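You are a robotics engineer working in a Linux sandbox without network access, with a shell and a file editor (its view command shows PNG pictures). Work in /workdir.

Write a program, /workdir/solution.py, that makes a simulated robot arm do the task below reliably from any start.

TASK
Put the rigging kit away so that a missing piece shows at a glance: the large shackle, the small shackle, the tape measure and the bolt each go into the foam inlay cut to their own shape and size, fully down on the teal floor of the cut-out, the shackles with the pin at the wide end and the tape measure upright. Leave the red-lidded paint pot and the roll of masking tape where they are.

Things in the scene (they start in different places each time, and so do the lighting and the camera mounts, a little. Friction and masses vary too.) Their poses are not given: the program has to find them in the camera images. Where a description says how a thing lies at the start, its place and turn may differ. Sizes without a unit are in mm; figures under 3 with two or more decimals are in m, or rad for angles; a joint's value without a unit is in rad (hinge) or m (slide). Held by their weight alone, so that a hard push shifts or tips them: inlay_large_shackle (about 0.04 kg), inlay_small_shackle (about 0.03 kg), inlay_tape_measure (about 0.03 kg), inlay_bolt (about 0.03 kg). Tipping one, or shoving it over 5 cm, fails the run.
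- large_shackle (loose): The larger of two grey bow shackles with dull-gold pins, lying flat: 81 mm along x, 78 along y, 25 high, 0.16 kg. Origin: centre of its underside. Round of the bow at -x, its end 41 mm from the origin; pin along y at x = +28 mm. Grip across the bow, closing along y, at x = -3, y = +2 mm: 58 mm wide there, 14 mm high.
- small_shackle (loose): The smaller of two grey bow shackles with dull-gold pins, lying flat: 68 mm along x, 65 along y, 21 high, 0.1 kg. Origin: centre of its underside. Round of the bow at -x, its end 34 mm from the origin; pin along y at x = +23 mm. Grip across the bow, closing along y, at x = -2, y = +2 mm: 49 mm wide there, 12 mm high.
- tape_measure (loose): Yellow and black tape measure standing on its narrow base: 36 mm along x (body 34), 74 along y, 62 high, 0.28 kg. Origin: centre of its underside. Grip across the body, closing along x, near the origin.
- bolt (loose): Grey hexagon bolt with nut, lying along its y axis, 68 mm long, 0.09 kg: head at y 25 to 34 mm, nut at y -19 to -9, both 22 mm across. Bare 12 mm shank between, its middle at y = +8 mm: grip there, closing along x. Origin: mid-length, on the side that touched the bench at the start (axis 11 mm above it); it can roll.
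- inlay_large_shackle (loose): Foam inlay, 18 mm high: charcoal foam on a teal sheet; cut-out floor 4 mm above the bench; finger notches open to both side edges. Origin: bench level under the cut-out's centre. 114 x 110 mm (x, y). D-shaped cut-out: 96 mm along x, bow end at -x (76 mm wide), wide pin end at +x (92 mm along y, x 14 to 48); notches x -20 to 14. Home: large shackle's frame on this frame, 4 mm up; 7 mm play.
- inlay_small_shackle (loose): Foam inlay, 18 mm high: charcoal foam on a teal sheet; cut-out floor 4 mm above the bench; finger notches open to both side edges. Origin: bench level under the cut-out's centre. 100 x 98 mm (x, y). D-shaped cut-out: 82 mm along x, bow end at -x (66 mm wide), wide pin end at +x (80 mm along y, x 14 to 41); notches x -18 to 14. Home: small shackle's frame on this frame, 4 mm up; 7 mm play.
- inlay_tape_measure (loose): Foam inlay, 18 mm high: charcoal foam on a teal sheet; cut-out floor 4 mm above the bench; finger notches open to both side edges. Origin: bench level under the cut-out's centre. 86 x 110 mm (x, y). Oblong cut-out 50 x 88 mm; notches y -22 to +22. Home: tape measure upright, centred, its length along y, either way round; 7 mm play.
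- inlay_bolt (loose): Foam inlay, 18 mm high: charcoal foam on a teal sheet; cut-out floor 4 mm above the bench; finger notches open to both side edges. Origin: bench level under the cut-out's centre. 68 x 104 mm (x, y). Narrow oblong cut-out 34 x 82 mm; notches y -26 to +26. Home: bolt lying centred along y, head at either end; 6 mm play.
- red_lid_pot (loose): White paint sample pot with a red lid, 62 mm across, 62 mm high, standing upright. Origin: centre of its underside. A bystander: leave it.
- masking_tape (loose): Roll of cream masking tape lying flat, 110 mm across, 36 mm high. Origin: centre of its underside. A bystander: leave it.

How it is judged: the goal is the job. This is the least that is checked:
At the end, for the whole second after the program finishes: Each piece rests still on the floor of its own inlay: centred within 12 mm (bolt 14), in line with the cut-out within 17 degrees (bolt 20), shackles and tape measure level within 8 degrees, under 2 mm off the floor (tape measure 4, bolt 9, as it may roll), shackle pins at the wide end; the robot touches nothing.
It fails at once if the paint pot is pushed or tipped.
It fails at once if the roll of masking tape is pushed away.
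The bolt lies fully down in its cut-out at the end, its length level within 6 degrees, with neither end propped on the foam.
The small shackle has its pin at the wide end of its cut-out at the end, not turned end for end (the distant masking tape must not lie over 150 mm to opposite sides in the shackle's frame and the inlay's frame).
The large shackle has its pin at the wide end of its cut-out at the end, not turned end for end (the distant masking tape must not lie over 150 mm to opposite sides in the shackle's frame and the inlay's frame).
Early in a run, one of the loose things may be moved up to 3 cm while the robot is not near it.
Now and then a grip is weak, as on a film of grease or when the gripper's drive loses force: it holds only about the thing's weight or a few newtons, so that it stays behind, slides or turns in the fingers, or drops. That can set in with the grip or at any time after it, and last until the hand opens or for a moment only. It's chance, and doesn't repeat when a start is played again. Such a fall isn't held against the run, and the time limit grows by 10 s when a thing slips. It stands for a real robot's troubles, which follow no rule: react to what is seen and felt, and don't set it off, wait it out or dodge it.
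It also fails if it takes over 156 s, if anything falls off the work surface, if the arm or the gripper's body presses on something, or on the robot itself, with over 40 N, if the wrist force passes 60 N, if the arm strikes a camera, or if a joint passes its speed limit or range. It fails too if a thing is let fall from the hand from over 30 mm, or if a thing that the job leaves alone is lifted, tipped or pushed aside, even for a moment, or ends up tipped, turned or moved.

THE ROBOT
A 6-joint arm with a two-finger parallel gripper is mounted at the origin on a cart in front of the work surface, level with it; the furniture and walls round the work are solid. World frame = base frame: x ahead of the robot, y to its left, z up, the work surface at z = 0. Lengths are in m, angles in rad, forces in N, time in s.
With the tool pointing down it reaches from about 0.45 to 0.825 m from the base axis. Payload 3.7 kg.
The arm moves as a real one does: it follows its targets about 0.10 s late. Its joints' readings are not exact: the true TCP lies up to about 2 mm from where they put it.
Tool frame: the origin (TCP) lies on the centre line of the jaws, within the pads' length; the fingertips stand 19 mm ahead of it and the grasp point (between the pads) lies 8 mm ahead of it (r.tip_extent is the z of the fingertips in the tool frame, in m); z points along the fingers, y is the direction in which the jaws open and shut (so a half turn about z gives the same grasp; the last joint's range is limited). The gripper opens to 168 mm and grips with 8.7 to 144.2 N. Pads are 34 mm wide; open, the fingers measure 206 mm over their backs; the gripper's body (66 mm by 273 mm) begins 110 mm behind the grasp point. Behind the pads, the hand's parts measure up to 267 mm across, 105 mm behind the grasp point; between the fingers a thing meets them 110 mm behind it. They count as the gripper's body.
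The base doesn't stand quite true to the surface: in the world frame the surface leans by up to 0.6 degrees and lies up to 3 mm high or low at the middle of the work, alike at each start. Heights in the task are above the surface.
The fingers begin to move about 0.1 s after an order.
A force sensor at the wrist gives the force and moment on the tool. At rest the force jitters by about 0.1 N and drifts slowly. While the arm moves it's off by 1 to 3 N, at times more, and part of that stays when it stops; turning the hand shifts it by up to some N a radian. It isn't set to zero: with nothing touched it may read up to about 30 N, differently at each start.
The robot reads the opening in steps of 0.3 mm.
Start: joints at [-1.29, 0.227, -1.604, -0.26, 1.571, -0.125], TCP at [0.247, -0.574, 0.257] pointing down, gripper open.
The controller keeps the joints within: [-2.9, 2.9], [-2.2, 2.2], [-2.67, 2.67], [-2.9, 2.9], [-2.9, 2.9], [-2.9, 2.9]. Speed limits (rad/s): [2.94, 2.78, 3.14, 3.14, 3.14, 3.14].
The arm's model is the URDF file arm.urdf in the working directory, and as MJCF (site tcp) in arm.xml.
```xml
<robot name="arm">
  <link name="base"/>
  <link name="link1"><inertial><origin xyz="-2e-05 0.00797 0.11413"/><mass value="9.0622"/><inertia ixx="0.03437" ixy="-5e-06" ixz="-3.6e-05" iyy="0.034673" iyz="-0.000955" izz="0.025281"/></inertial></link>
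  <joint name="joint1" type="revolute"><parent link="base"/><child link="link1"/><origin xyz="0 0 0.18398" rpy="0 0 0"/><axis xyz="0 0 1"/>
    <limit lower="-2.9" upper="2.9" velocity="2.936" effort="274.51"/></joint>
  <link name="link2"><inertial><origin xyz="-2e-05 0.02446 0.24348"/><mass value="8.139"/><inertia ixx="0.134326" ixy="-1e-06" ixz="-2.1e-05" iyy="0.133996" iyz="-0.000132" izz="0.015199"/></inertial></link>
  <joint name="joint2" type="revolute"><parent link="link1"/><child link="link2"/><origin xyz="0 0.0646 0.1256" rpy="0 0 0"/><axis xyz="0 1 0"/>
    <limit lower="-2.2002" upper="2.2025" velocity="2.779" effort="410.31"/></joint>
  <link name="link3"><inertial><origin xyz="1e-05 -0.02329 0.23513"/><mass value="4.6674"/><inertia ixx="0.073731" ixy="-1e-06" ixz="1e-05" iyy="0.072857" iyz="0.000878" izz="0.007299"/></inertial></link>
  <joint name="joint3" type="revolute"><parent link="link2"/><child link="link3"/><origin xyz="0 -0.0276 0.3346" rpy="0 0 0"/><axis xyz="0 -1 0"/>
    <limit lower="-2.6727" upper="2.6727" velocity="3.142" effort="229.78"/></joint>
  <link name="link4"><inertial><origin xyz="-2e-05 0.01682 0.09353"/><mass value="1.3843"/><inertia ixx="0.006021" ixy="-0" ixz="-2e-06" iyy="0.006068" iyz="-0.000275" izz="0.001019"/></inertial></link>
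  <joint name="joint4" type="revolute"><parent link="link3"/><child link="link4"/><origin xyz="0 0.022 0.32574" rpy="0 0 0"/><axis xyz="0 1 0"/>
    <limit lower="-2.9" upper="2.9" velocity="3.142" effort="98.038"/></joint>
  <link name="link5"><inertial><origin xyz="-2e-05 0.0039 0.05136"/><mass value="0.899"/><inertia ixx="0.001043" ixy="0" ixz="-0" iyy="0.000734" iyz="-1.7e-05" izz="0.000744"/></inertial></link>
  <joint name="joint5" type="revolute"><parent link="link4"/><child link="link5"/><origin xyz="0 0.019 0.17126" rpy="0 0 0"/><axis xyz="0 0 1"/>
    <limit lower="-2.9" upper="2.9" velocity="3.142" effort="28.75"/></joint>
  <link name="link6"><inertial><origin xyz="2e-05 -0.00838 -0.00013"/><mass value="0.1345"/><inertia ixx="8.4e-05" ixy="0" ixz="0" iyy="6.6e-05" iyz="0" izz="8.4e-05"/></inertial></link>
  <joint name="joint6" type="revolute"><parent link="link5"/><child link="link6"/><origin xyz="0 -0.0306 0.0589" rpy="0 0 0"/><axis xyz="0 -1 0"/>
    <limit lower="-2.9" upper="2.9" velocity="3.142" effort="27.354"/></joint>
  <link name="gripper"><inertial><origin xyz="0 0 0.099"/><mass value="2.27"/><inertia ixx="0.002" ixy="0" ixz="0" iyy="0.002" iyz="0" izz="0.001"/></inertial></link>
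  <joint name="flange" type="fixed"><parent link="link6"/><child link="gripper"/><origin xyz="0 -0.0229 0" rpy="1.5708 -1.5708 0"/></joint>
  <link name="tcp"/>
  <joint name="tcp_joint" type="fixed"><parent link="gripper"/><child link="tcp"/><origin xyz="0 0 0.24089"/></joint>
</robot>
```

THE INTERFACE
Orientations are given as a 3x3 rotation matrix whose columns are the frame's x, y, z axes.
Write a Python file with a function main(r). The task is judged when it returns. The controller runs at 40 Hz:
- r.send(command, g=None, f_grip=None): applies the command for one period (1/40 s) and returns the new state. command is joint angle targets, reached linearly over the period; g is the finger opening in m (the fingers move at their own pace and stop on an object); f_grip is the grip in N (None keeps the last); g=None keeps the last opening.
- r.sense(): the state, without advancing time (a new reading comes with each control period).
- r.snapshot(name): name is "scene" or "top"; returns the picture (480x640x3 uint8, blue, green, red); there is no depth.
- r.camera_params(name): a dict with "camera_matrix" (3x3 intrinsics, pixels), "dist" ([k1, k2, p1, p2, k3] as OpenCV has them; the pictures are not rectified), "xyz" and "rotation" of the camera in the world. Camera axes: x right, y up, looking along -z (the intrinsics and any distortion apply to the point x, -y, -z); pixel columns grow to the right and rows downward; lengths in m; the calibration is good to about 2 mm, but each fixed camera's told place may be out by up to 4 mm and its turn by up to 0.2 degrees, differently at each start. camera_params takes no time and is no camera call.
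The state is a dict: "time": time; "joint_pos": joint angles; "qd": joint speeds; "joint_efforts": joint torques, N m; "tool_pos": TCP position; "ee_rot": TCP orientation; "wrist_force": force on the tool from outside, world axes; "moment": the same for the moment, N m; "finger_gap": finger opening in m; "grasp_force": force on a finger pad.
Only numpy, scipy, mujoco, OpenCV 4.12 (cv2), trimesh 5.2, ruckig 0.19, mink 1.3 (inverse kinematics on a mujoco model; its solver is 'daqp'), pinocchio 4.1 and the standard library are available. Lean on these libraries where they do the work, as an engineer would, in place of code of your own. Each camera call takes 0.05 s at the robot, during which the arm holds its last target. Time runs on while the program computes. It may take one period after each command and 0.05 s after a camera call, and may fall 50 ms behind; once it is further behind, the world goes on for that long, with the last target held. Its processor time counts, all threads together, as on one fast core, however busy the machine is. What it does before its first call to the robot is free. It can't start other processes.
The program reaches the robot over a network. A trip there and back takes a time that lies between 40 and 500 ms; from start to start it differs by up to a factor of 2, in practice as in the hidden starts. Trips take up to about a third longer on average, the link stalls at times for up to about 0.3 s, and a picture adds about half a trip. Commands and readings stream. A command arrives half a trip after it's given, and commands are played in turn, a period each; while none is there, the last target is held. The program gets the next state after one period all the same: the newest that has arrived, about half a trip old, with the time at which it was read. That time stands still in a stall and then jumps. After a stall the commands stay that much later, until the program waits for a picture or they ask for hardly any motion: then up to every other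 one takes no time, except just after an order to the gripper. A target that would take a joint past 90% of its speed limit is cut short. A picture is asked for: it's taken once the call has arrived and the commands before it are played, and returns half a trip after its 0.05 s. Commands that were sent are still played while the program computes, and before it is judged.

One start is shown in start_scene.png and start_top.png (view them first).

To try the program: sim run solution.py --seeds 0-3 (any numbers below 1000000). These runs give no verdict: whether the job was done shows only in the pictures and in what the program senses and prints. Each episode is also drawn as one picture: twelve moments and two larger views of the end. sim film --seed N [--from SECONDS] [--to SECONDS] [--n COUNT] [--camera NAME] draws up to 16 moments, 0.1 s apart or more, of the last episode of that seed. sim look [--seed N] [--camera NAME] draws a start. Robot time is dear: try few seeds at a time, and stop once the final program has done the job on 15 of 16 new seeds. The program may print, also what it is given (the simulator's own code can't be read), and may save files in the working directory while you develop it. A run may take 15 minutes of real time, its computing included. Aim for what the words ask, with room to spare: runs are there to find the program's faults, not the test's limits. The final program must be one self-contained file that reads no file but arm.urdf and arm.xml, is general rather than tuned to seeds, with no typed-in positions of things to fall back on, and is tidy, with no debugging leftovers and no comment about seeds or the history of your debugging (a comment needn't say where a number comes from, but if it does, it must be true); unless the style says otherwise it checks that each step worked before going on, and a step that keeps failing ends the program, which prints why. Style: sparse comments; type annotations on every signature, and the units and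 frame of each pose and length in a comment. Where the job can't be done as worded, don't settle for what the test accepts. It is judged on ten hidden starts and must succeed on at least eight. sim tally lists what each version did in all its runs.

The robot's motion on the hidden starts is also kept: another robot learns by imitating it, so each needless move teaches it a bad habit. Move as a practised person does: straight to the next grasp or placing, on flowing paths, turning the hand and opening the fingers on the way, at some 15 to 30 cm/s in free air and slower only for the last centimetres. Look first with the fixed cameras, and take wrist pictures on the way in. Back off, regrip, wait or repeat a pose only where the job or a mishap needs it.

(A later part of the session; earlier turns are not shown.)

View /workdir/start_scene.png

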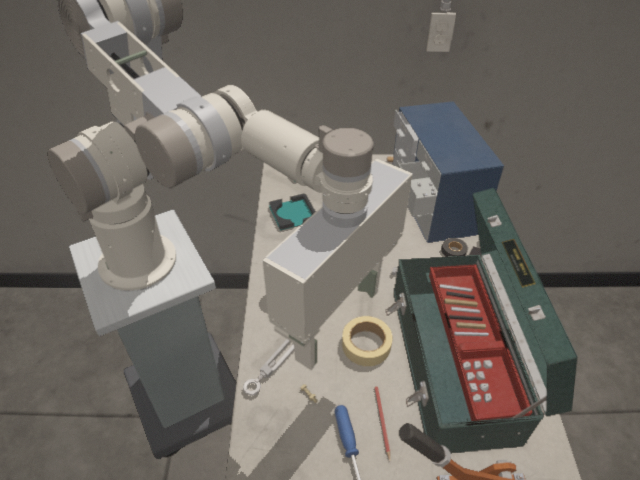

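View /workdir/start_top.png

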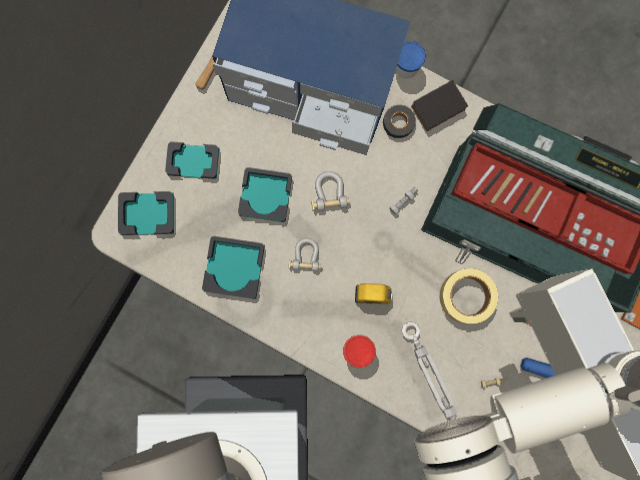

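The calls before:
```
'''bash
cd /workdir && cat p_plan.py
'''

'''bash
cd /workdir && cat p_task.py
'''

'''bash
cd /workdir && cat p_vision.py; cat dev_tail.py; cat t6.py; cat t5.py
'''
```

```text
# ---------------------------------------------------------------- grasps and plans

GRIP_FORCE = 20.0
FLOOR, RIM = 4 * MM, 18 * MM  # cut-out floor and foam top above the bench
SPARE = 14 * MM  # the fingers open and close this far beyond the piece's width
MAX_DROP = 22 * MM
THING_MARGIN, FURNITURE_MARGIN = 1.8 * MM, 4 * MM


@dataclass(eq=False)
class Grip:
    """A way to hold a piece. Lengths in mm, angles in degrees, in the piece's frame."""

    centre: tuple[float, float, float]  # midway between the contacts
    yaw: float  # 0 closes along y, 90 along x
    width: float
    tip: float  # height of the fingers' lowest corner
    cost: float
    pitches: tuple[float, ...] = (0,)  # leans about the closing direction
    rolls: tuple[float, ...] = (0,)  # leans across it

    def __post_init__(self) -> None:
        self.opening = self.width * MM + SPARE
        self.squeeze = self.width * MM - SPARE
        self.contacts = apply(pose(np.array(self.centre) * MM, np.radians(self.yaw)),
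                              np.outer((-0.5, 0.5), (0, self.width * MM, 0)))
        self.fingers = np.vstack([b.corners() for b in hand_boxes(self.opening)[:2]])
        variants = list(itertools.product(self.pitches, self.rolls))
        self.costs = self.cost + np.abs(variants) @ (0.03, 0.4)
        self.tools = np.array([self._tool(*np.radians(variant)) for variant in variants])  # in the piece's frame

    def _tool(self, pitch: float, roll: float) -> Array:
        """The further the hand leans, the nearer the contact has to be to the pad's low corner."""
        room = max(0, self.centre[2] - self.tip - (self.width + 26) * abs(np.sin(roll)))
        sine, cosine = abs(np.sin(pitch)) + 1e-9, np.cos(pitch)
        from_corner = np.clip((room - 2.5 * cosine) / sine, 3.5, 17)
        above_tip = (room - from_corner * sine) / cosine
        offset = np.array([-np.sign(pitch) * (17 - from_corner), 0, TIP - above_tip])
        return pose(np.array(self.centre) * MM, np.radians(self.yaw), pitch, roll) @ pose(offset * MM) @ DOWN


@dataclass(eq=False)
class Piece(Thing):
    inlay: Thing | None = None
    grips: list[Grip] = field(default_factory=list)
    leans: tuple[tuple[float, float], ...] = ()  # (pitch, roll) in degrees at which it may also be let go
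    symmetric: bool = False  # fits either way round
    misses: list[Grip] = field(default_factory=list)
    attempts: int = 0
    propped: bool = False  # lies partly on foam

    def __post_init__(self) -> None:
        super().__post_init__()
        self.slope = np.zeros(2)  # rise per m along world x and y, when it lies propped up
        pairs = [np.linspace(points[:, None], points[None], 9).reshape(-1, 3) for _, points in self.parts]
        points = np.vstack(pairs)
        points = points[np.argsort(points[:, 2])]
        self.samples = points[np.unique(np.rint(points / (2.5, 2.5, 20)), axis=0, return_index=True)[1]] * MM

    def homes(self) -> list[Array]:
        return [self.inlay.frame @ pose((0, 0, FLOOR), turn) for turn in (0, np.pi)[:1 + self.symmetric]]

    def settle(self, inlays: list[Thing]) -> None:
        """Work out how high and how aslant the piece lies on whatever foam is under it."""
        rest = raised(self.frame[None], -lowest(self.frame[None], self.points))[0]
        points = apply(rest, self.samples)
        ground = np.max([relief(inlay, points) for inlay in inlays], axis=0)
        self.propped = ground.max() > FLOOR + MM
        # The plane of lifts that clears the ground with the centre lowest; tilting costs a little.
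        levers = np.c_[np.ones(len(points)), points[:, :2] - rest[:2, 3], rest[:2, 3] - points[:, :2]]
        costs = levers.mean(axis=0) + np.r_[0, np.full(4, 3 * MM)]
        needed = ground + bench_z(rest[:2, 3]) - points[:, 2]
        plane = optimize.linprog(costs, -levers, -needed, bounds=[(None, None)] + 4 * [(0, 0.5)]).x
        self.frame, self.slope = pose((0, 0, plane[0])) @ rest, plane[1:3] - plane[3:]

    def is_upright(self) -> bool:
        return self.frame[2, 2] > 0.9

    def is_home(self) -> bool:
        """Centred, in line, the right way up, and level on the floor of its cut-out."""
        relative = np.linalg.inv(self.inlay.frame) @ self.frame
        turn = wrap(yaw_of(relative), np.pi if self.symmetric else 2 * np.pi)
        centred = np.linalg.norm(relative[:2, 3]) < 11 * MM and abs(turn) < np.radians(15)
        return centred and self.is_upright() and not self.propped


def relief(inlay: Thing, points: Array) -> Array:
    """Height of an inlay under world points. The foam is taken 2 mm short, for the camera's error."""
    heights = np.zeros((200, 200), np.uint8)
    for _, solid in inlay.parts:
        cv2.fillConvexPoly(heights, cv2.convexHull(np.rint(solid[:, :2] + 100).astype(np.int32)), solid[:, 2].max())
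    x, y = np.clip(np.rint(apply(np.linalg.inv(inlay.frame), points)[:, :2] / MM + 100), 0, 199).astype(int).T
    return cv2.erode(heights, np.ones((5, 5)))[y, x] * MM


def either(*values: float) -> tuple[float, ...]:
    return (0, *values, *(-v for v in values))


def make_shackle(name: str, scale: float, inlay: list[Part]) -> Piece:
    parts = shackle_parts(scale)
    bow, pin = np.array([-11.3, 1.5, 8.7]) * scale, np.array([28, 0, 12.5]) * scale
    grips = [Grip(bow, 0, 56.5 * scale, 3, 0.4, either(10, 20, 32), either(3)),
             *(Grip(bow, skew, 57 * scale, 3, 0.7, either(10, 20, 32)) for skew in (-8, 8)),
             Grip(pin, 0, 77.5 * scale, 3, 0.9, either(10, 20, 32, 44))]
    # From the round of the bow to both eyes, unless a pad could wedge between them.
    if 32.5 * scale < 29:
        grips.append(Grip((0, bow[1], pin[2]), 90, 80 * scale, 3, 0.0, either(5)))
    # Diagonal grips, between the round of the bow and the corner of an eye or of the pin's head.
    points = np.vstack([points for _, points in parts])[:, :2]
    for angle, pitches in ((22, (6,)), (32, (8, 16, 28)), (44, (6,)), (-30, (6,)), (-39, (8, 16, 28)), (-49, (6,))):
        along = points @ (np.cos(np.radians(angle)), np.sin(np.radians(angle)))
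        x, y = (points[along.argmin()] + points[along.argmax()]) / 2
        grips.append(Grip((x, y, bow[2]), angle + 90, np.ptp(along), 3, 0.8 - 0.1 * len(pitches), either(*pitches)))
    leans = tuple(itertools.product(either(4, 8), either(4, 8)))[1:]
    return Piece(name, parts, inlay=Thing(f"{name} inlay", inlay), grips=grips, leans=leans)


def make_pieces() -> list[Piece]:
    tape_grips = [Grip((0, 0, 38), 90, 34.5, 22, 0.0, either(12, 24, 36)),
                  Grip((0, 0.7, 27), 0, 66, 18, 0.6, either(10, 20, 32, 45))]
    bolt_grips = [Grip((0, -2, 11), 90, 20, 5, 0.0, rolls=either(5, 10)),
                  Grip((0, 0, 12), 0, 68, 4, 0.6, either(12, 24, 36), either(4))]
    on_its_side = [pose((-31 * MM * side, 0, 17 * MM), pitch=side * np.pi / 2) for side in (-1, 1)]
    return [
        make_shackle("large shackle", 1.0, shackle_inlay_parts(57, 55, 48, 38, 46, -20)),
        make_shackle("small shackle", 0.835, shackle_inlay_parts(50, 49, 41, 33, 40, -18)),
        Piece("tape measure", tape_parts(), [np.eye(4), *on_its_side], symmetric=True, grips=tape_grips,
              inlay=Thing("tape measure inlay", oblong_inlay_parts(43, 55, 25, 44, 22))),
        Piece("bolt", bolt_parts(), symmetric=True, grips=bolt_grips,
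              leans=tuple((pitch, 0) for pitch in either(7, 14, 21, 28)[1:]),
              inlay=Thing("bolt inlay", oblong_inlay_parts(34, 52, 17, 41, 26))),
    ]


@dataclass
class Plan:
    piece: Piece
    grip: Grip
    approach: Array  # hand coordinates per period, ending at the grasp
    targets: Callable[[], list[Array]]  # poses in which the piece may be left
    cost: float


def lowest(frames: Array, points: Array) -> Array:
    """Height above the bench of the lowest of `points`, which are fixed in each of `frames`."""
    return (frames[:, 2, :3] @ points.T).min(axis=1) + frames[:, 2, 3] - [bench_z(f[:2, 3]) for f in frames]


def raised(frames: Array, by: Array | float) -> Array:
    out = frames.copy()
    out[:, 2, 3] += by
    return out


def windings(tool: Array, turns: Iterable[float]) -> Iterator[Array]:
    """Hand coordinates for a tool pose, turned about the fingers by each of `turns`, that joint 6 allows."""
    for turn in turns:
        coords = hand_coords(tool @ pose(yaw=turn))
        for laps in (-1, 0, 1):
            wound = coords + (0, 0, 0, 2 * np.pi * laps, 0, 0)
            if abs(Kinematics.guess(wound)[5]) < JOINT_LIMITS[5]:
                yield wound


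def effort(start: Array, goal: Array) -> float:
    return float(2 * np.linalg.norm(goal[:2] - start[:2]) + 0.2 * abs(goal[3] - start[3]))


class Planner:
    """Chooses grasps and paths that keep the long hand clear of the furniture and the other things."""

    ROUTES = sorted(itertools.product((0.045, 0.07, 0.095, 0.14), (0, -0.035, 0.04, 0.09, 0.14),
                                      ((0, 1), (0.35, 1), (0, 0.65)), (1, 0)),
                    key=lambda r: 12 * r[0] + 9 * abs(r[1]) + 0.8 * (r[2] != (0, 1)) - 0.45 * r[3])

    def __init__(self, kinematics: Kinematics, things: list[Thing]) -> None:
        self.kinematics, self.things = kinematics, things

    def obstacles(self, but: Thing | None) -> list[Box]:
        return [solid.moved(thing.frame) for thing in self.things if thing is not but and thing.frame is not None
                for solid in thing.solids]

    @staticmethod
    def crowding(tools: Array, grip: Grip, obstacles: list[Box]) -> Array:
        """Cost of holding the open hand at each tool pose: infinite where it does not fit."""
        hand = hand_boxes(grip.opening)
        things, furniture = clearances(tools, hand, obstacles), clearances(tools, hand, FURNITURE)
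        cost = 120 * np.maximum(0, 0.018 - furniture)
        return np.where((things < THING_MARGIN) | (furniture < FURNITURE_MARGIN), np.inf, cost)

    def route(self, start: Array, goal: Array, gaps: tuple[float, float], obstacles: list[Box],
              load: Piece | None = None, hover: bool = False) -> Array | None:
        """The most direct clear path. `gaps` are the first and last opening; with `hover` it ends in the air."""
        held = [] if load is None else [load.bounds.moved(np.linalg.inv(tool_frames(start)[0]) @ load.frame)]
        # The fingers rise clear of where the load lay, so that they do not knock it over if it stays behind.
        vacated = [solid.moved(load.frame) for solid in load.solids] if held and start[2] < LOW else []
        base = goal[2] if start[2] > LOW else max(start[2], goal[2])
        for lift, bend, turning, blend in self.ROUTES:
            height = max(goal[2], base + lift - (0.045 if base == goal[2] else 0)) if hover else base + lift
            path = sweep(start, goal, height, bend, turning, blend)
            samples = path[::3]
            left, ahead = (np.abs(samples - end) @ (1, 1, 0, 0.1, 0.1, 0.1) for end in (start, goal))
            extra = np.minimum(0.009, 0.08 * np.minimum(left, ahead)) - 0.5 * MM
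            tools = tool_frames(samples)
            if (clearances(tools, hand_boxes(max(gaps)), FURNITURE) < FURNITURE_MARGIN + extra).any():
                continue
            checks = [(hand_boxes(gaps[0]), obstacles + vacated, (left > 0.004) & (ahead > 0.03)),
                      (hand_boxes(gaps[1]), obstacles, (left > 0.02) & (ahead > 0.002)),
                      (held, obstacles, np.minimum(left, ahead) > 0.003)]
            if all((clearances(tools[when], movers, others) >= THING_MARGIN + extra[when]).all()
                   for movers, others, when in checks if movers and when.any()):
                underway = samples[np.minimum(left, ahead) > 0.02]
                if all(self.kinematics.reach(coords) is not None for coords in underway[::3]):
                    return path
        return None

    def picks(self, piece: Piece, source: Array, obstacles: list[Box]) -> list[tuple[float, Grip, Array]]:
        """Cost, grip and tool pose of every way to take the piece from the pose `source`."""
        out = []
        for grip in piece.grips:
            # A piece on its side is taken with the hand leaning halfway, so that it can be stood up.
            tools, tip = source @ grip.tools, (grip.tip if source[2, 2] > 0.9 else 3) * MM
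            tools = raised(tools, tip - lowest(tools, grip.fingers))
            penalty = grip.costs + 1.5 * piece.misses.count(grip)
            contacts = apply(source, grip.contacts)
            contact_height = (contacts[:, 2] + (contacts[:, :2] - source[:2, 3]) @ piece.slope).min()
            usable = tools[:, 2, 2] < -0.6
            # A piece that lies on an inlay is taken from just above its floor or its foam.
            for level in (0, FLOOR, RIM + 2 * MM - tip)[:3 if piece.attempts else 1]:
                overlap = contact_height - bench_z(source[:2, 3]) - tip - level
                if usable.any() and level >= 0 and overlap > -3.5 * MM:
                    lifted = raised(tools, level)
                    costs = penalty + self.crowding(lifted, grip, obstacles) + 600 * max(0, 2 * MM - overlap)
                    out += [(cost, grip, tool) for cost, tool in zip(costs[usable], lifted[usable]) if cost < np.inf]
                    usable &= costs == np.inf
        return sorted(out, key=lambda option: option[0])

    def places(self, piece: Piece, grip: Grip, hold: Array, targets: list[Array],
               obstacles: list[Box]) -> list[tuple[float, Array]]:
        """Cost and tool pose of every way to leave the piece, held at tool pose `hold` in its frame."""
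        out = []
        pivot = piece.bounds.frame
        for leans in ([(0, 0)], piece.leans):
            if not leans or (out and min(cost for cost, _ in out) < 0.4):
                break
            turns = [pivot @ pose((0, 0, 0), 0, *np.radians(lean)) @ np.linalg.inv(pivot) for lean in leans]
            for target in targets:
                frames = target @ np.array(turns)
                floor = target[2, 3] - bench_z(target[:2, 3])
                drop = lowest(frames, piece.points) - floor - 0.8 * piece.radius * np.linalg.norm(piece.slope)
                tools, tips = frames @ hold, lowest(frames @ hold, grip.fingers)
                free = np.ones(len(frames), bool)
                # The fingers go down into the cut-out where they fit, and else stop above the foam.
                for level in (floor + 2.5 * MM, RIM + 2.5 * MM):
                    lift = np.maximum(1 * MM - drop, level - tips)
                    lifted = raised(tools, lift)
                    costs = 0.06 * np.abs(leans).sum(axis=1) + 20 * lift + self.crowding(lifted, grip, obstacles)
                    good = free & np.isfinite(costs) & (drop + lift < MAX_DROP)
                    out += list(zip(costs[good], lifted[good]))
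                    free &= ~good
        return sorted(out, key=lambda option: option[0])

    def carry(self, piece: Piece, source: Array, grip: Grip, pick: Array, targets: list[Array],
              obstacles: list[Box]) -> tuple[float, Array] | None:
        """Cost and path of taking the piece, gripped at hand coordinates `pick`, to the best target."""
        hold = np.linalg.inv(source) @ tool_frames(pick)[0]
        options = [(cost + effort(pick, coords), coords)
                   for cost, tool in self.places(piece, grip, hold, targets, obstacles)[:6]
                   for coords in windings(tool, (0,))]
        load = copy.copy(piece)
        load.frame = source
        for cost, coords in sorted(options, key=lambda option: option[0])[:3]:
            if self.kinematics.reach(coords) is not None:
                path = self.route(pick, coords, (grip.width * MM,) * 2, obstacles, load)
                if path is not None:
                    return cost, path
        return None

    def transfer(self, piece: Piece, source: Array, targets: Callable[[], list[Array]], start: Array,
                 gap: float) -> Plan | None:
        """The cheapest grasp from which the piece can be carried to a target; the hand begins at `start`."""
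        obstacles = self.obstacles(piece)
        options = [(cost + effort(start, coords), grip, coords)
                   for cost, grip, tool in self.picks(piece, source, obstacles) for coords in windings(tool, (0, np.pi))]
        best, least = None, min(effort(np.r_[source[:3, 3], 0], np.r_[t[:3, 3], 0]) for t in targets())
        for cost, grip, pick in sorted(options, key=lambda option: option[0]):
            if best is not None and cost + least + 0.9 > best.cost:
                break
            if self.kinematics.reach(pick) is not None:
                carry = self.carry(piece, source, grip, pick, targets(), obstacles)
                if carry is not None and (best is None or cost + carry[0] < best.cost):
                    approach = self.route(start, pick, (gap, grip.opening), self.obstacles(None))
                    if approach is not None:
                        best = Plan(piece, grip, approach, targets, cost + carry[0])
        return best

    def restage(self, piece: Piece, start: Array, gap: float) -> Plan | None:
        """A move to a free spot on the bench, for a piece that cannot go to its inlay in one grasp."""
        obstacles = self.obstacles(piece)
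        if not self.picks(piece, piece.frame, obstacles):
            return None
        room = Box(piece.bounds.frame, piece.bounds.half + (0.012, 0.012, 0))
        spots = [on_bench(x, y, yaw_of(piece.frame) + turn) for x in (0.42, 0.46, 0.50, 0.54)
                 for y in np.arange(-0.33, -0.1, 0.04) for turn in np.radians(either(45, 90, 135) + (180,))]
        spots = list(itertools.compress(spots, clearances(np.array(spots), [room], obstacles) > 0.015))
        spots.sort(key=lambda spot: shift(spot, piece.frame) + 0.03 * abs(wrap(yaw_of(spot) - yaw_of(piece.frame))))
        for spot in spots[:80]:
            plan = self.transfer(piece, piece.frame, lambda spot=spot: [spot], start, gap)
            if plan is not None and self.transfer(piece, spot, piece.homes, start, gap) is not None:
                return plan
        return None
```

```text
# ---------------------------------------------------------------- the job

MAX_ATTEMPTS = 5
UNSETTLED = 4.3  # s after the first move during which a thing may still be pushed about
LOOK_HEIGHT = 0.115


class Job:
    def __init__(self, robot: Any) -> None:
        self.pieces = make_pieces()
        self.bystanders = [Thing("masking tape", roll_parts()), Thing("paint pot", pot_parts())]
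        self.things = [piece.inlay for piece in self.pieces] + self.bystanders + self.pieces
        self.kinematics = Kinematics()
        self.planner = Planner(self.kinematics, self.things)
        self.robot = robot
        self.camera = Camera(robot.camera_params("top"))
        self.arm = Arm(robot, self.kinematics)
        self.settled = np.inf  # sightings from this time on need no second look

    def look(self, held: Piece | None = None, sought: Thing | None = None) -> None:
        """Take a picture, refine the calibration on the hand, and update everything that is in view."""
        image = self.robot.snapshot("top")
        state = self.robot.sense()
        q = state["joint_pos"]
        self.recalibrate(image, q, held)
        occluders = self.kinematics.all_solids(q, state["finger_gap"])
        if held is not None:
            occluders.append(Box(held.frame @ held.bounds.frame, held.bounds.half + 5 * MM).corners())
        view = View(self.camera, image, occluders)
        things = [thing for thing in self.things if thing is not held]
        missing = []
        for thing in things:
            if thing.frame is None or thing is sought:
                missing.append(thing)
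            elif view.visibility(thing, thing.frame) > 0.5:
                match = view.refine(thing, thing.frame, things)
                if shift(match.frame, thing.frame) > 7 * MM or not self.accept(thing, match, state["time"], 0.75):
                    missing.append(thing)
        # Things that lie across each other only match well once each has a rough place in the scene.
        scene, doubtful = [thing for thing in things if thing not in missing], {}
        for thing in missing:
            match = view.search(thing, scene)
            if thing.frame is not None and match.score < 0.7:
                match = max(match, view.refine(thing, thing.frame, scene), key=lambda found: found.score)
            if not self.accept(thing, match, state["time"], 0.7):
                doubtful[thing], thing.frame = thing.frame, match.frame
            scene.append(thing)
        for thing, before in doubtful.items():
            match = view.refine(thing, thing.frame, scene)
            thing.frame, thing.seen = before, -np.inf
            self.accept(thing, match, state["time"], 0.5)
        for piece in self.pieces:
            if piece.attempts and piece.seen == state["time"]:
                inlays = [other.inlay for other in self.pieces]
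                piece.settle(inlays)
                piece.frame = view.refine(piece, piece.frame, things).frame
                piece.settle(inlays)

    def recalibrate(self, image: Array, q: Array, held: Piece | None) -> None:
        """Improve the camera's pose, and move what was seen before along with it."""
        rays = {thing: self.camera.ray(thing.frame[:3, 3]) for thing in self.things if thing.seen > -np.inf}
        tool = self.kinematics.tool(q)
        self.camera.calibrate(image, tool, silhouette(self.camera, self.kinematics.arm_solids(q)))
        for thing, ray in rays.items():
            change = self.camera.along(ray, thing.frame[2, 3]) - thing.frame[:3, 3]
            if thing is held:  # the fingers centre it along their closing direction
                change -= tool[:3, 1] * (change @ tool[:3, 1])
            thing.frame = pose(change) @ thing.frame

    def accept(self, thing: Thing, match: Match, time: float, least_score: float) -> bool:
        if match.score < least_score or match.visible < 0.45:
            return False
        if thing.seen > -np.inf and shift(match.frame, thing.frame) > 10 * MM:
            self.settled = min(self.settled, time)
        thing.frame, thing.seen = match.frame, time
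        return True

    def in_view(self, coords: Array, areas: list[Array], share: float = 0.8) -> bool:
        """Whether the top camera would see `share` of each area (world points) with the hand at `coords`."""
        q = self.kinematics.reach(coords)
        if q is None:
            return False
        hidden = silhouette(self.camera, self.kinematics.all_solids(q, self.arm.opening))
        return all(hidden[silhouette(self.camera, [area]) > 0].mean() < 1 - share for area in areas)

    def step_aside(self, areas: list[Array], sought: Thing | None = None) -> None:
        """Move the empty hand by as little as it takes to uncover the areas, and look."""
        here, obstacles = self.arm.coords, self.planner.obstacles(None)
        spots = [np.array([reach * np.cos(angle), reach * np.sin(angle), LOOK_HEIGHT, here[3], 0, 0])
                 for reach in (0.47, 0.53) for angle in np.arange(-1.1, 0.2, 0.1)]
        for spot in spots:
            spot[3] += Kinematics.guess(spot)[5] - np.clip(Kinematics.guess(spot)[5], -2.7, 2.7)
        roomy = clearances(tool_frames(np.array(spots)), hand_boxes(self.arm.opening), FURNITURE) > 0.015
        for spot in sorted(itertools.compress(spots, roomy), key=lambda spot: effort(here, spot)):
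            if self.in_view(spot, areas):
                path = self.planner.route(here, spot, (self.arm.opening,) * 2, obstacles, hover=True)
                if path is not None:
                    self.arm.follow(path)
                    self.look(sought=sought)
                    return
        raise Failure("there is no clear way to uncover the bench for the camera")

    def pause_to_look(self, path: Array, thing: Thing, gaps: tuple[float, float], held: Piece | None = None) -> bool:
        """Go along `path` as far as `thing` stays in view and look at it again; False if `held` was lost."""
        obstacles, start = self.planner.obstacles(held), self.arm.coords
        for stop in path[::-2].copy():
            stop[2] = path[-1, 2] + 0.055 if held is None else stop[2]
            if stop[2] > LOW and self.in_view(stop, [outline(thing)], 0.65):
                leg = self.planner.route(start, stop, gaps, obstacles, held, hover=True)
                if leg is None:
                    continue
                if held is None:
                    self.arm.follow(leg, opening=gaps[1])
                elif self.arm.follow(leg, holding=True) == "lost":
                    return False
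                else:
                    held.frame = tool_frames(self.arm.coords)[0] @ np.linalg.inv(tool_frames(start)[0]) @ held.frame
                break
        self.look(held)
        return True

    def choose(self, pieces: list[Piece]) -> Plan:
        """The plan for the piece that is handiest to do next."""
        start, gap = self.arm.coords, self.arm.opening
        pieces = sorted(pieces, key=lambda piece: (-piece.seen, np.linalg.norm(piece.frame[:2, 3] - start[:2])))
        for piece in pieces:
            plan = piece.is_upright() and self.planner.transfer(piece, piece.frame, piece.homes, start, gap)
            if plan:
                return plan
        for piece in pieces:
            plan = self.planner.restage(piece, start, gap)
            if plan:
                return plan
        raise Failure(f"the hand has no room to move the {' or the '.join(piece.name for piece in pieces)}")

    def grasp(self, plan: Plan) -> bool:
        """Close on the piece, looking round meanwhile; True if the width and the force are right."""
        arm = self.arm
        for _ in range(2):
            arm.order_fingers(plan.grip.squeeze)
            self.look(held=plan.piece)
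            firm = arm.await_fingers(lambda: arm.state["grasp_force"] > 0.7 * GRIP_FORCE or arm.empty())
            if abs(arm.state["finger_gap"] - plan.grip.width * MM) > 9 * MM:
                break
            if firm:
                return True
            self.release(plan)
        return False

    def release(self, plan: Plan) -> None:
        self.arm.order_fingers(plan.grip.opening)
        self.look(held=plan.piece)
        if not self.arm.await_fingers(lambda: self.arm.state["finger_gap"] > plan.grip.opening - 4 * MM):
            print(f"the fingers did not open fully from the {plan.piece.name}")

    def carry_path(self, plan: Plan) -> Array:
        """Path to the target as last seen, or back to where the piece came from if that is now out of reach."""
        piece, here = plan.piece, self.arm.coords
        obstacles = self.planner.obstacles(piece)
        carry = self.planner.carry(piece, piece.frame, plan.grip, here, plan.targets(), obstacles)
        if carry is not None:
            return carry[1]
        back = self.planner.route(here, plan.approach[-1], (plan.grip.width * MM,) * 2, obstacles, piece)
        if back is None:
            raise Failure(f"there is no clear way to put the {piece.name} down")
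        return back if here[2] > LOW else here[None]

    def deliver(self, plan: Plan) -> bool:
        """Carry the held piece to its target and let go; False if it slipped out on the way."""
        piece, arm = plan.piece, self.arm
        hold = np.linalg.inv(tool_frames(arm.coords)[0]) @ piece.frame
        path = self.carry_path(plan)
        if piece.inlay.seen < self.settled and len(path) > 1:
            if not self.pause_to_look(path, piece.inlay, (plan.grip.width * MM,) * 2, piece):
                return False
            path = self.carry_path(plan)
        outcome = arm.follow(path, holding=True)
        if outcome == "touched" and arm.coords[2] > path[-1, 2] + 0.012:
            # That is high to let go from: make sure that the piece does rest on something.
            outcome = arm.follow(np.linspace(arm.coords, path[-1], 70), holding=True)
        if outcome == "lost":
            return False
        left = tool_frames(arm.coords)[0] @ hold
        piece.frame = on_bench(*left[:2, 3], yaw_of(left), FLOOR * (plan.targets == piece.homes))
        piece.seen, piece.slope, piece.propped = -np.inf, np.zeros(2), False
        self.release(plan)
        return True

    def find(self, thing: Thing, near: Array) -> None:
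        """Locate a thing that is somewhere around the world point `near`, uncovering more and more bench."""
        thing.seen = -np.inf
        for area in (prism(ring(0.06) + near[:2], 0, 0.02), prism(ring(0.13) + near[:2], 0, 0.02), WORK_AREA[:4]):
            self.step_aside([area], sought=thing)
            if thing.seen > -np.inf:
                return
        raise Failure(f"the {thing.name} cannot be found")

    def move(self, plan: Plan) -> None:
        piece, rest = plan.piece, plan.piece.frame
        piece.attempts += 1
        if piece.attempts > MAX_ATTEMPTS:
            raise Failure(f"the {piece.name} is still not in its inlay after {MAX_ATTEMPTS} attempts")
        if self.arm.follow(plan.approach, opening=plan.grip.opening) != "done" or not self.grasp(plan):
            print(f"no proper grip on the {piece.name}")
            piece.misses.append(plan.grip)
            self.release(plan)
            self.find(piece, piece.frame[:3, 3])
        elif not self.deliver(plan):
            print(f"the {piece.name} slipped out of the fingers")
            piece.frame = rest
            self.find(piece, self.arm.state["tool_pos"])

    def run(self) -> None:
        self.look()
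        for thing in self.things:
            if thing.frame is None and thing not in self.bystanders:
                self.find(thing, WORK_AREA.mean(axis=0))
        plan = self.choose(self.pieces)
        self.settled = self.robot.sense()["time"] + UNSETTLED
        self.pause_to_look(plan.approach, plan.piece, (self.arm.opening, plan.grip.opening))
        self.move(self.choose(self.pieces))
        self.finish()

    def finish(self) -> None:
        while True:
            loose = [piece for piece in self.pieces if not piece.is_home()]
            if loose:
                plan = self.choose(loose)
                if plan.piece.seen < self.settled:
                    self.find(plan.piece, plan.piece.frame[:3, 3])
                else:
                    self.move(plan)
                continue
            unchecked = [piece for piece in self.pieces if piece.seen < self.settled]
            if not unchecked:
                return
            self.step_aside([outline(piece) for piece in unchecked])
            for piece in unchecked:
                if piece.seen < self.settled:
                    self.find(piece, piece.frame[:3, 3])


def outline(thing: Thing) -> Array:
    return thing.bounds.moved(thing.frame).corners()


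def main(r: Any) -> None:
    try:
        Job(r).run()
        print("all four pieces are in their inlays")
    except Failure as failure:
        print(f"stopped: {failure}")
```

```text
# ---------------------------------------------------------------- seeing

# Pictures are resampled on the world plane z = 0: rows run along x, columns along y.
MAP_ORIGIN = np.array([0.20, -0.60])
MAP_SHAPE = (320, 432)
CELL = 2 * MM
SEARCH_YAWS = np.radians(np.arange(0, 360, 12))
SUPERSAMPLE = 3
Window = tuple[slice, slice]  # rows and columns of the map

# The bright top face of the gripper's body in the tool frame: half sizes along x and y, and its z.
HAND_TOP = np.array([0.033, 0.1365, -0.2405])


class Camera:
    """The top camera. Its told pose is corrected from sightings of the robot's own hand."""

    def __init__(self, params: dict[str, Array]) -> None:
        self.matrix, self.k1 = params["camera_matrix"], params["dist"][0]
        self.told_xyz, self.told_rotation = params["xyz"], params["rotation"]
        self.error = np.zeros(6)  # shift and turn, in units of their expected size
        self.edges = np.empty((0, 7))  # rows of: world point, image normal, offset along it (px), weight
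        self._set(self.error)

    def _set(self, error: Array) -> None:
        self.xyz = self.told_xyz + error[:3] * 2 * MM
        self.rotation = Rotation.from_rotvec(error[3:] * np.radians(0.09)).as_matrix() @ self.told_rotation

    def pixels(self, points: Array) -> Array:
        local = (points - self.xyz) @ self.rotation
        flat = local[..., :2] / local[..., 2:] * (-1, 1)
        flat *= 1 + self.k1 * (flat[..., :1] ** 2 + flat[..., 1:] ** 2)
        return flat * self.matrix[0, 0] + self.matrix[:2, 2]

    def cells(self, points: Array) -> Array:
        """Map (row, column) at which world points appear."""
        stretch = self.xyz[2] / (self.xyz[2] - points[:, 2:])
        return (self.xyz[:2] + (points[:, :2] - self.xyz[:2]) * stretch - MAP_ORIGIN) / CELL

    def ray(self, point: Array) -> Array:
        """Direction of a world point in the camera's frame."""
        return (point - self.xyz) @ self.rotation

    def along(self, ray: Array, z: float) -> Array:
        """World point at height `z` in the direction `ray`."""
        direction = self.rotation @ ray
        return self.xyz + direction * (z - self.xyz[2]) / direction[2]

    def calibrate(self, image: Array, tool: Array, hidden: Array) -> None:
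        """Fit the pose to the outline of the hand's top face, skipping the map cells in `hidden`."""
        grey = image.mean(axis=2, dtype=np.float32)
        x, y, z = HAND_TOP
        sides = [((s * x, t, z), (s, 0, 0)) for s in (-1, 1) for e in (-1, 1) for t in e * np.linspace(0.07, 0.127, 12)]
        ends = [((t, e * y, z), (0, e, 0)) for e in (-1, 1) for t in np.linspace(-0.024, 0.024, 16)]
        local, outward = np.array(sides + ends).transpose(1, 0, 2)
        points = apply(tool, local)
        centre = self.pixels(points)
        normal = self.pixels(apply(tool, local + outward * MM)) - centre
        normal /= np.linalg.norm(normal, axis=1, keepdims=True)
        steps = np.arange(-7, 7.1, 0.25)
        line = centre[:, None] + steps[:, None] * normal[:, None]
        profile = ndimage.map_coordinates(grey, [line[..., 1], line[..., 0]], order=1, cval=np.nan)
        fall = -ndimage.gaussian_filter1d(profile, 2.5, axis=1, order=1)
        peak = np.nan_to_num(fall).argmax(axis=1)
        good = (fall.max(axis=1) > 3) & (peak > 2) & (peak < len(steps) - 3)
        good &= ndimage.map_coordinates(hidden, self.cells(points).T, order=0) == 0
        if good.sum() < 15:
            return
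        offset = (centre * normal).sum(axis=1) + steps[peak]
        self.edges = np.vstack([self.edges, np.c_[points, normal, offset, np.full(len(points), 0.4)][good]])

        def residuals(error: Array) -> Array:
            self._set(error)
            miss = (self.pixels(self.edges[:, :3]) * self.edges[:, 3:5]).sum(axis=1) - self.edges[:, 5]
            return np.r_[self.edges[:, 6] * miss / (1 + miss ** 2) ** 0.4, error]

        self.error = optimize.least_squares(residuals, self.error, ftol=1e-4, max_nfev=25).x
        self._set(self.error)


def paint(thing: Thing, cells: Array, shape: tuple[int, int]) -> Array:
    """Share of each cell in the colour classes, given where the thing's points fall."""
    canvas = np.zeros((shape[0] * SUPERSAMPLE, shape[1] * SUPERSAMPLE, 4), np.uint8)
    fixed = np.rint(((cells[:, ::-1] + 0.5) * SUPERSAMPLE - 0.5) * 16).astype(np.int32)
    for (colour, _), points in zip(thing.parts, np.split(fixed, thing.splits)):
        cv2.fillConvexPoly(canvas, cv2.convexHull(points), [255 * (colour == c) for c in range(4)], shift=4)
    small = cv2.resize(canvas, shape[::-1], interpolation=cv2.INTER_AREA)
    return cv2.GaussianBlur(small.astype(np.float32) / 255, (3, 3), 0.7)


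def halve(image: Array) -> Array:
    return cv2.resize(image, None, fx=0.5, fy=0.5, interpolation=cv2.INTER_AREA)


def template_spectra(thing: Thing, rest: Array) -> Array:
    """Half-resolution plan views, one per search yaw: colour classes and a surrounding band."""
    size = 96
    views = []
    for yaw in SEARCH_YAWS:
        cells = apply(pose(yaw=yaw) @ rest, thing.points)[:, :2] / CELL + size / 2 + 0.5
        classes = halve(paint(thing, cells, (size, size)))
        cover = classes.sum(axis=2)
        views.append(np.dstack([classes, cv2.dilate(cover, np.ones((5, 5))) - cover]).transpose(2, 0, 1))
    padded = np.pad(views, [(0, 0), (0, 0), *[(0, (n - size) // 2) for n in MAP_SHAPE]])
    return fft.rfft2(np.roll(padded, (-size // 4, -size // 4), axis=(2, 3))).conj()


def silhouette(camera: Camera, solids: list[Array]) -> Array:
    mask = np.zeros(MAP_SHAPE, np.uint8)
    for points in solids:
        cv2.fillConvexPoly(mask, cv2.convexHull(np.rint(camera.cells(points)[:, ::-1]).astype(np.int32)), 1)
    return mask


@dataclass
class Match:
    frame: Array
    score: float  # 1: the picture agrees fully, 0: nothing is there
    visible: float  # share of the thing that is in view


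class View:
    """One picture as colour classes on the map. Colour ratios make it blind to shadows."""

    GRID = np.dstack([*np.indices(MAP_SHAPE) * CELL + MAP_ORIGIN[:, None, None], np.zeros(MAP_SHAPE)])

    def __init__(self, camera: Camera, image: Array, occluders: list[Array]) -> None:
        self.camera = camera
        hidden = silhouette(camera, occluders + [b.corners() for b in FURNITURE[1:]])
        self.weight = (silhouette(camera, [WORK_AREA]) > hidden).astype(np.float32)
        where = camera.pixels(self.GRID).astype(np.float32)
        logs = np.log(cv2.remap(image.astype(np.float32), where, None, cv2.INTER_LINEAR) + 1)
        blue, green = logs[..., 0] - logs[..., 2], logs[..., 1] - logs[..., 2]
        bench = (self.weight > 0) & (logs[..., 2] > np.quantile(logs[self.weight > 0, 2][::8], 0.3))
        blue, green = blue - np.median(blue[bench]), green - np.median(green[bench])
        teal = np.clip((green - 0.15) / 0.4, 0, 1)
        red = np.clip((-green - 0.45) / 0.4, 0, 1)
        gold = np.clip((-blue - 0.04) / 0.2, 0, 1) * (1 - red)
        grey = np.clip((blue - 0.012) / 0.055, 0, 1) * (1 - teal)
        self.classes = np.dstack([teal, gold, grey, red])

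    def _window(self, thing: Thing, frame: Array) -> Window:
        cells = self.camera.cells(apply(frame, thing.points))
        low = np.clip(cells.min(0).astype(int) - 6, 0, np.array(MAP_SHAPE) - 2)
        high = np.clip(cells.max(0).astype(int) + 8, low + 2, MAP_SHAPE)
        return slice(low[0], high[0]), slice(low[1], high[1])

    def _draw(self, thing: Thing, frame: Array, window: Window, under: Array) -> Array:
        cells = self.camera.cells(apply(frame, thing.points)) - (window[0].start, window[1].start)
        layer = paint(thing, cells, under.shape[:2])
        return layer + under * (1 - layer @ np.ones((4, 1), np.float32))

    def _backdrop(self, things: Iterable[Thing], window: Window) -> Array:
        """How the window would look with just these things on the bench."""
        canvas = np.zeros_like(self.classes)
        for thing in things:
            own = self._window(thing, thing.frame)
            if all(a.start < b.stop and b.start < a.stop for a, b in zip(own, window)):
                canvas[own] = self._draw(thing, thing.frame, own, canvas[own])
        return canvas[window]

    def visibility(self, thing: Thing, frame: Array) -> float:
        covered = silhouette(self.camera, [apply(frame, thing.points)]) > 0
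        return float(self.weight[covered].sum() / max(1, covered.sum()))

    def refine(self, thing: Thing, frame: Array, scene: list[Thing]) -> Match:
        """Gauss-Newton fit of x, y and yaw to the picture, among the other things of `scene`."""
        window = self._window(thing, frame)
        others = [other for other in scene if other is not thing and other.frame is not None]
        seen, under, weight = self.classes[window], self._backdrop(others, window), self.weight[window][..., None]
        if not isinstance(thing, Piece):
            on_top = self._backdrop([other for other in others if isinstance(other, Piece)], window).sum(axis=2)
            weight = weight * (cv2.dilate(on_top, np.ones((3, 3))) < 0.3)[..., None]
        unit = np.array([1.2 * MM, 1.2 * MM, 1.5 * MM / thing.radius])

        def moved(start: Array, step: Array) -> Array:
            x, y, yaw = step * unit
            return pose(start[:3, 3] + (x, y, 0), yaw) @ pose(-start[:3, 3]) @ start

        drawn = self._draw(thing, frame, window, under)
        for _ in range(8):
            slopes = np.array([((self._draw(thing, moved(frame, axis / 2), window, under)
                                 - self._draw(thing, moved(frame, -axis / 2), window, under)) * weight).ravel()
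                               for axis in np.eye(3)])
            step = np.linalg.solve(slopes @ slopes.T + 0.3 * np.eye(3), slopes @ (seen - drawn).ravel())
            frame = moved(frame, np.clip(step, -2.5, 2.5))
            drawn = self._draw(thing, frame, window, under)
            if np.abs(step).max() < 0.15:
                break
        contrast = (drawn - under) ** 2
        around = cv2.dilate((contrast.sum(axis=2) > 0.1).astype(np.uint8), np.ones((7, 7)))[..., None]
        in_view = float((contrast * weight).sum()) + 1e-6
        misfit = float(((seen - drawn) ** 2 * weight * around).sum())
        return Match(frame, 1 - misfit / in_view, self.visibility(thing, frame))

    def search(self, thing: Thing, scene: list[Thing]) -> Match:
        """Best match anywhere on the map, in any of the thing's resting poses."""
        backdrop = self._backdrop(scene, (slice(0, MAP_SHAPE[0]), slice(0, MAP_SHAPE[1])))
        unexplained = ((self.classes - backdrop) ** 2).sum(axis=2)
        energy = (self.classes ** 2).sum(axis=2, keepdims=True)
        gains = np.dstack([unexplained[..., None] - (energy - 2 * self.classes + 1), -0.6 * unexplained])
        spectrum = fft.rfft2(halve(gains * self.weight[..., None]).transpose(2, 0, 1))
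        best = None
        for index, (rest, spectra) in enumerate(zip(thing.rests, thing.spectra)):
            if index == 1 and best.score > 0.85:
                break
            scores = fft.irfft2((spectra * spectrum).sum(axis=1))
            peaks = scores.max(axis=(1, 2))
            turns = np.nonzero((peaks >= np.roll(peaks, 1)) & (peaks >= np.roll(peaks, -1)))[0]
            # Outlines that look much the same at several turns are told apart at full resolution.
            for turn in [t for t in turns[np.argsort(-peaks[turns])][:4] if peaks[t] >= peaks.max() - 0.1 * abs(peaks.max())]:
                cell = np.array(np.unravel_index(scores[turn].argmax(), scores[turn].shape))
                apparent = MAP_ORIGIN + (2 * cell + 0.5) * CELL
                height = apply(rest, thing.points)[:, 2].mean()
                x, y = apparent + (self.camera.xyz[:2] - apparent) * height / self.camera.xyz[2]
                match = self.refine(thing, on_bench(x, y, SEARCH_YAWS[turn]) @ rest, scene)
                if best is None or match.score > best.score:
                    best = match
        return best




import pickle, os, time as _time
_look, _move, _follow, _send = Job.look, Job.move, Arm.follow, Arm.send
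LOG = []; SHOTS = []
def _l(self, held=None, sought=None):
    t0 = self.robot.sense()['time']; old = {t: t.frame for t in self.things}; oseen = {t: t.seen for t in self.things}
    snap = self.robot.snapshot
    class W:
        def __getattr__(s, n): return getattr(R0[0], n)
        def snapshot(s, n):
            im = snap(n); SHOTS.append((im, R0[0].sense())); return im
    R0 = [self.robot]; self.robot = W(); _look(self, held, sought); self.robot = R0[0]
    s = ''
    for t in self.things:
        if t.frame is not None and old[t] is not None and np.linalg.norm(t.frame[:2, 3] - old[t][:2, 3]) > .002 or (t.seen > 0 and oseen[t] < 0 and old[t] is not None): s += ' [%s moved %s]' % (t.name, (1e3 * (t.frame[:2, 3] - old[t][:2, 3])).round(1))
        if t.seen < 0 and t is not held: s += ' ?' + t.name
    if s: print('  look %.1f' % t0, s)
def _m(self, plan):
    p = plan.piece
    print('%.1f %s grip %d at %s %s' % (self.robot.sense()['time'], p.name, p.grips.index(plan.grip), p.frame[:2, 3].round(3), np.degrees(plan.approach[-1][3:]).round()), '' if plan.targets == p.homes else 'RESTAGE', 'gyaw', plan.grip.yaw)
    n = len(LOG); _move(self, plan); L = LOG[n:]
    g = [s['finger_gap'] for c, s in L if s['grasp_force'] > 15]; F = np.array([s['wrist_force'] for c, s in L])
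    tips = lowest(np.array([np.r_[np.c_[s['ee_rot'], s['tool_pos']], [[0, 0, 0, 1]]] for c, s in L]), plan.grip.fingers)
    print('      gap %s/%.1f mintip %.1f endtip %.1f F %.0f lean %s' % (np.round(np.array(g[2:3] + g[-3:-2]) * 1e3, 1), plan.grip.width, tips.min() * 1e3, tips[-20:].min() * 1e3, np.linalg.norm(F - F[0], axis=1).max(), np.degrees(self.arm.coords[4:]).round()))
def _f(self, *a, **k):
    o = _follow(self, *a, **k)
    if o != 'done': print('  follow', o, self.state['time'], self.coords.round(3))
    return o
def _s(self, c): _send(self, c); LOG.append((c, self.state))
Job.look, Job.move, Arm.follow, Arm.send = _l, _m, _f, _s
def main(r):
    j = Job(r)
    try: j.run(); print('DONE %.1f' % r.sense()['time'])
    except Failure as e: print('STOPPED', e)
    finally: pickle.dump((LOG, SHOTS, r.camera_params('top')), open('data/run_%.5f.pkl' % r.camera_params('top')['xyz'][0], 'wb'))
    for p in j.pieces:
        if p.frame is not None:
            rel = np.linalg.inv(p.inlay.frame) @ p.frame; print('   %s %s %.1f' % (p.name[:5], (rel[:2, 3] * 1e3).round(1), np.degrees(wrap(yaw_of(rel), np.pi))), end='')
    print('  id %.5f' % r.camera_params('top')['xyz'][0])
from t5 import *
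import collections
P=pickle.load(open('data/poses.pkl','rb')); j=Job(R(pickle.load(open(sorted(glob.glob('data/s*'))[0],'rb'))))
rng=np.random.default_rng(int(sys.argv[1])); C=collections.Counter(); start=j.arm.coords.copy(); TT=[]
for it in range(int(sys.argv[2])):
    a,b=P[rng.integers(14)],P[rng.integers(14)]
    F=[f.copy() for f in a[:4]+b[4:]]
    for i,k in ((0,1),(2,3),(6,7)):
        if rng.random()<.5: F[i],F[k]=F[k],F[i]
    if rng.random()<.5:
        k=rng.permutation(4)+6; xy=[F[i][:2,3].copy() for i in k]
        for i in range(4): F[6+i][:2,3]=xy[i]
    k=rng.choice([0,1,2,3,6,7,8,9]); an=rng.random()*6.28; F[k][:2,3]+=rng.uniform(.01,.03)*np.array([np.cos(an),np.sin(an)])
    for t,f in zip(j.things,F): t.frame=on_bench(*f[:2,3],yaw_of(f)); t.seen=1e9; t.attempts=0
    if any(clearances(t.frame[None],[t.bounds],j.planner.obstacles(t))[0]<.006 for t in j.things[:4]+j.pieces): continue
    j.arm.coords=start; j.arm.opening=.168; left=list(j.pieces); C['n']+=1
    try:
        while left:
            t=time.process_time(); pl=j.choose(left); p=pl.piece; path=pl.approach; TT.append(time.process_time()-t)
            c=j.planner.carry(p,p.frame,pl.grip,pl.approach[-1],pl.targets(),j.planner.obstacles(p))[1]
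            for x in np.vstack([path,c])[::10]:
                if j.kinematics.reach(x) is None: C['pathreach']+=1; break
            hold=np.linalg.inv(tool_frames(pl.approach[-1])[0])@p.frame; f=tool_frames(c[-1])[0]@hold; old=p.frame
            p.frame=on_bench(*f[:2,3],yaw_of(f)); j.arm.coords=c[-1]; j.arm.opening=pl.grip.opening
            C[p.name.split()[-1],p.grips.index(pl.grip)]+=1
            if p.is_home(): left.remove(p)
            else: C['restage']+=1; print('restage',p.name,old[:2,3].round(3),round(np.degrees(yaw_of(old))),p.inlay.frame[:2,3].round(3),round(np.degrees(yaw_of(p.inlay.frame))),round(TT[-1],2))
    except Failure as e:
        C['fail']+=1; print(e,[(p.frame[:2,3].round(3),round(np.degrees(yaw_of(p.frame))),p.inlay.frame[:2,3].round(3),round(np.degrees(yaw_of(p.inlay.frame)))) for p in left],j.arm.coords.round(2))
print(sorted(C.items(),key=str),np.percentile(TT,[50,90,99]).round(2))
import pickle,glob,time,sys
from solution import *
Q0=np.array([-1.2901,0.226622,-1.604952,-0.259526,1.5708,-0.1251])
class R:
    def __init__(s,d): s.d=d
    def camera_params(s,n): return s.d['top_p']
    def snapshot(s,n): return s.d['top']
    def sense(s): return dict(joint_pos=Q0,finger_gap=.168,time=0.)
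if __name__=='__main__':
  out=[]
  for f in sorted(glob.glob('data/s*')):
    j=Job(R(pickle.load(open(f,'rb')))); sc=[]; acc=j.accept; j.accept=lambda t,m,*a:(sc.append('%.2f'%m.score),acc(t,m,*a))[1]
    t=time.process_time(); j.look(); t1=time.process_time(); j.look(); print(f,*sc[:10],'%.2f %.2f'%(t1-t,time.process_time()-t1)); out.append([t.frame for t in j.things])
    for p in j.pieces:
        t=time.process_time(); pl=j.planner.transfer(p,p.frame,p.homes,j.arm.coords,.168)
        print('   ',p.name,'%.2fs'%(time.process_time()-t),pl and (p.grips.index(pl.grip),round(pl.cost,2),np.degrees(pl.approach[-1][3:]).round()))
  pickle.dump(out,open('data/poses.pkl','wb'))
```

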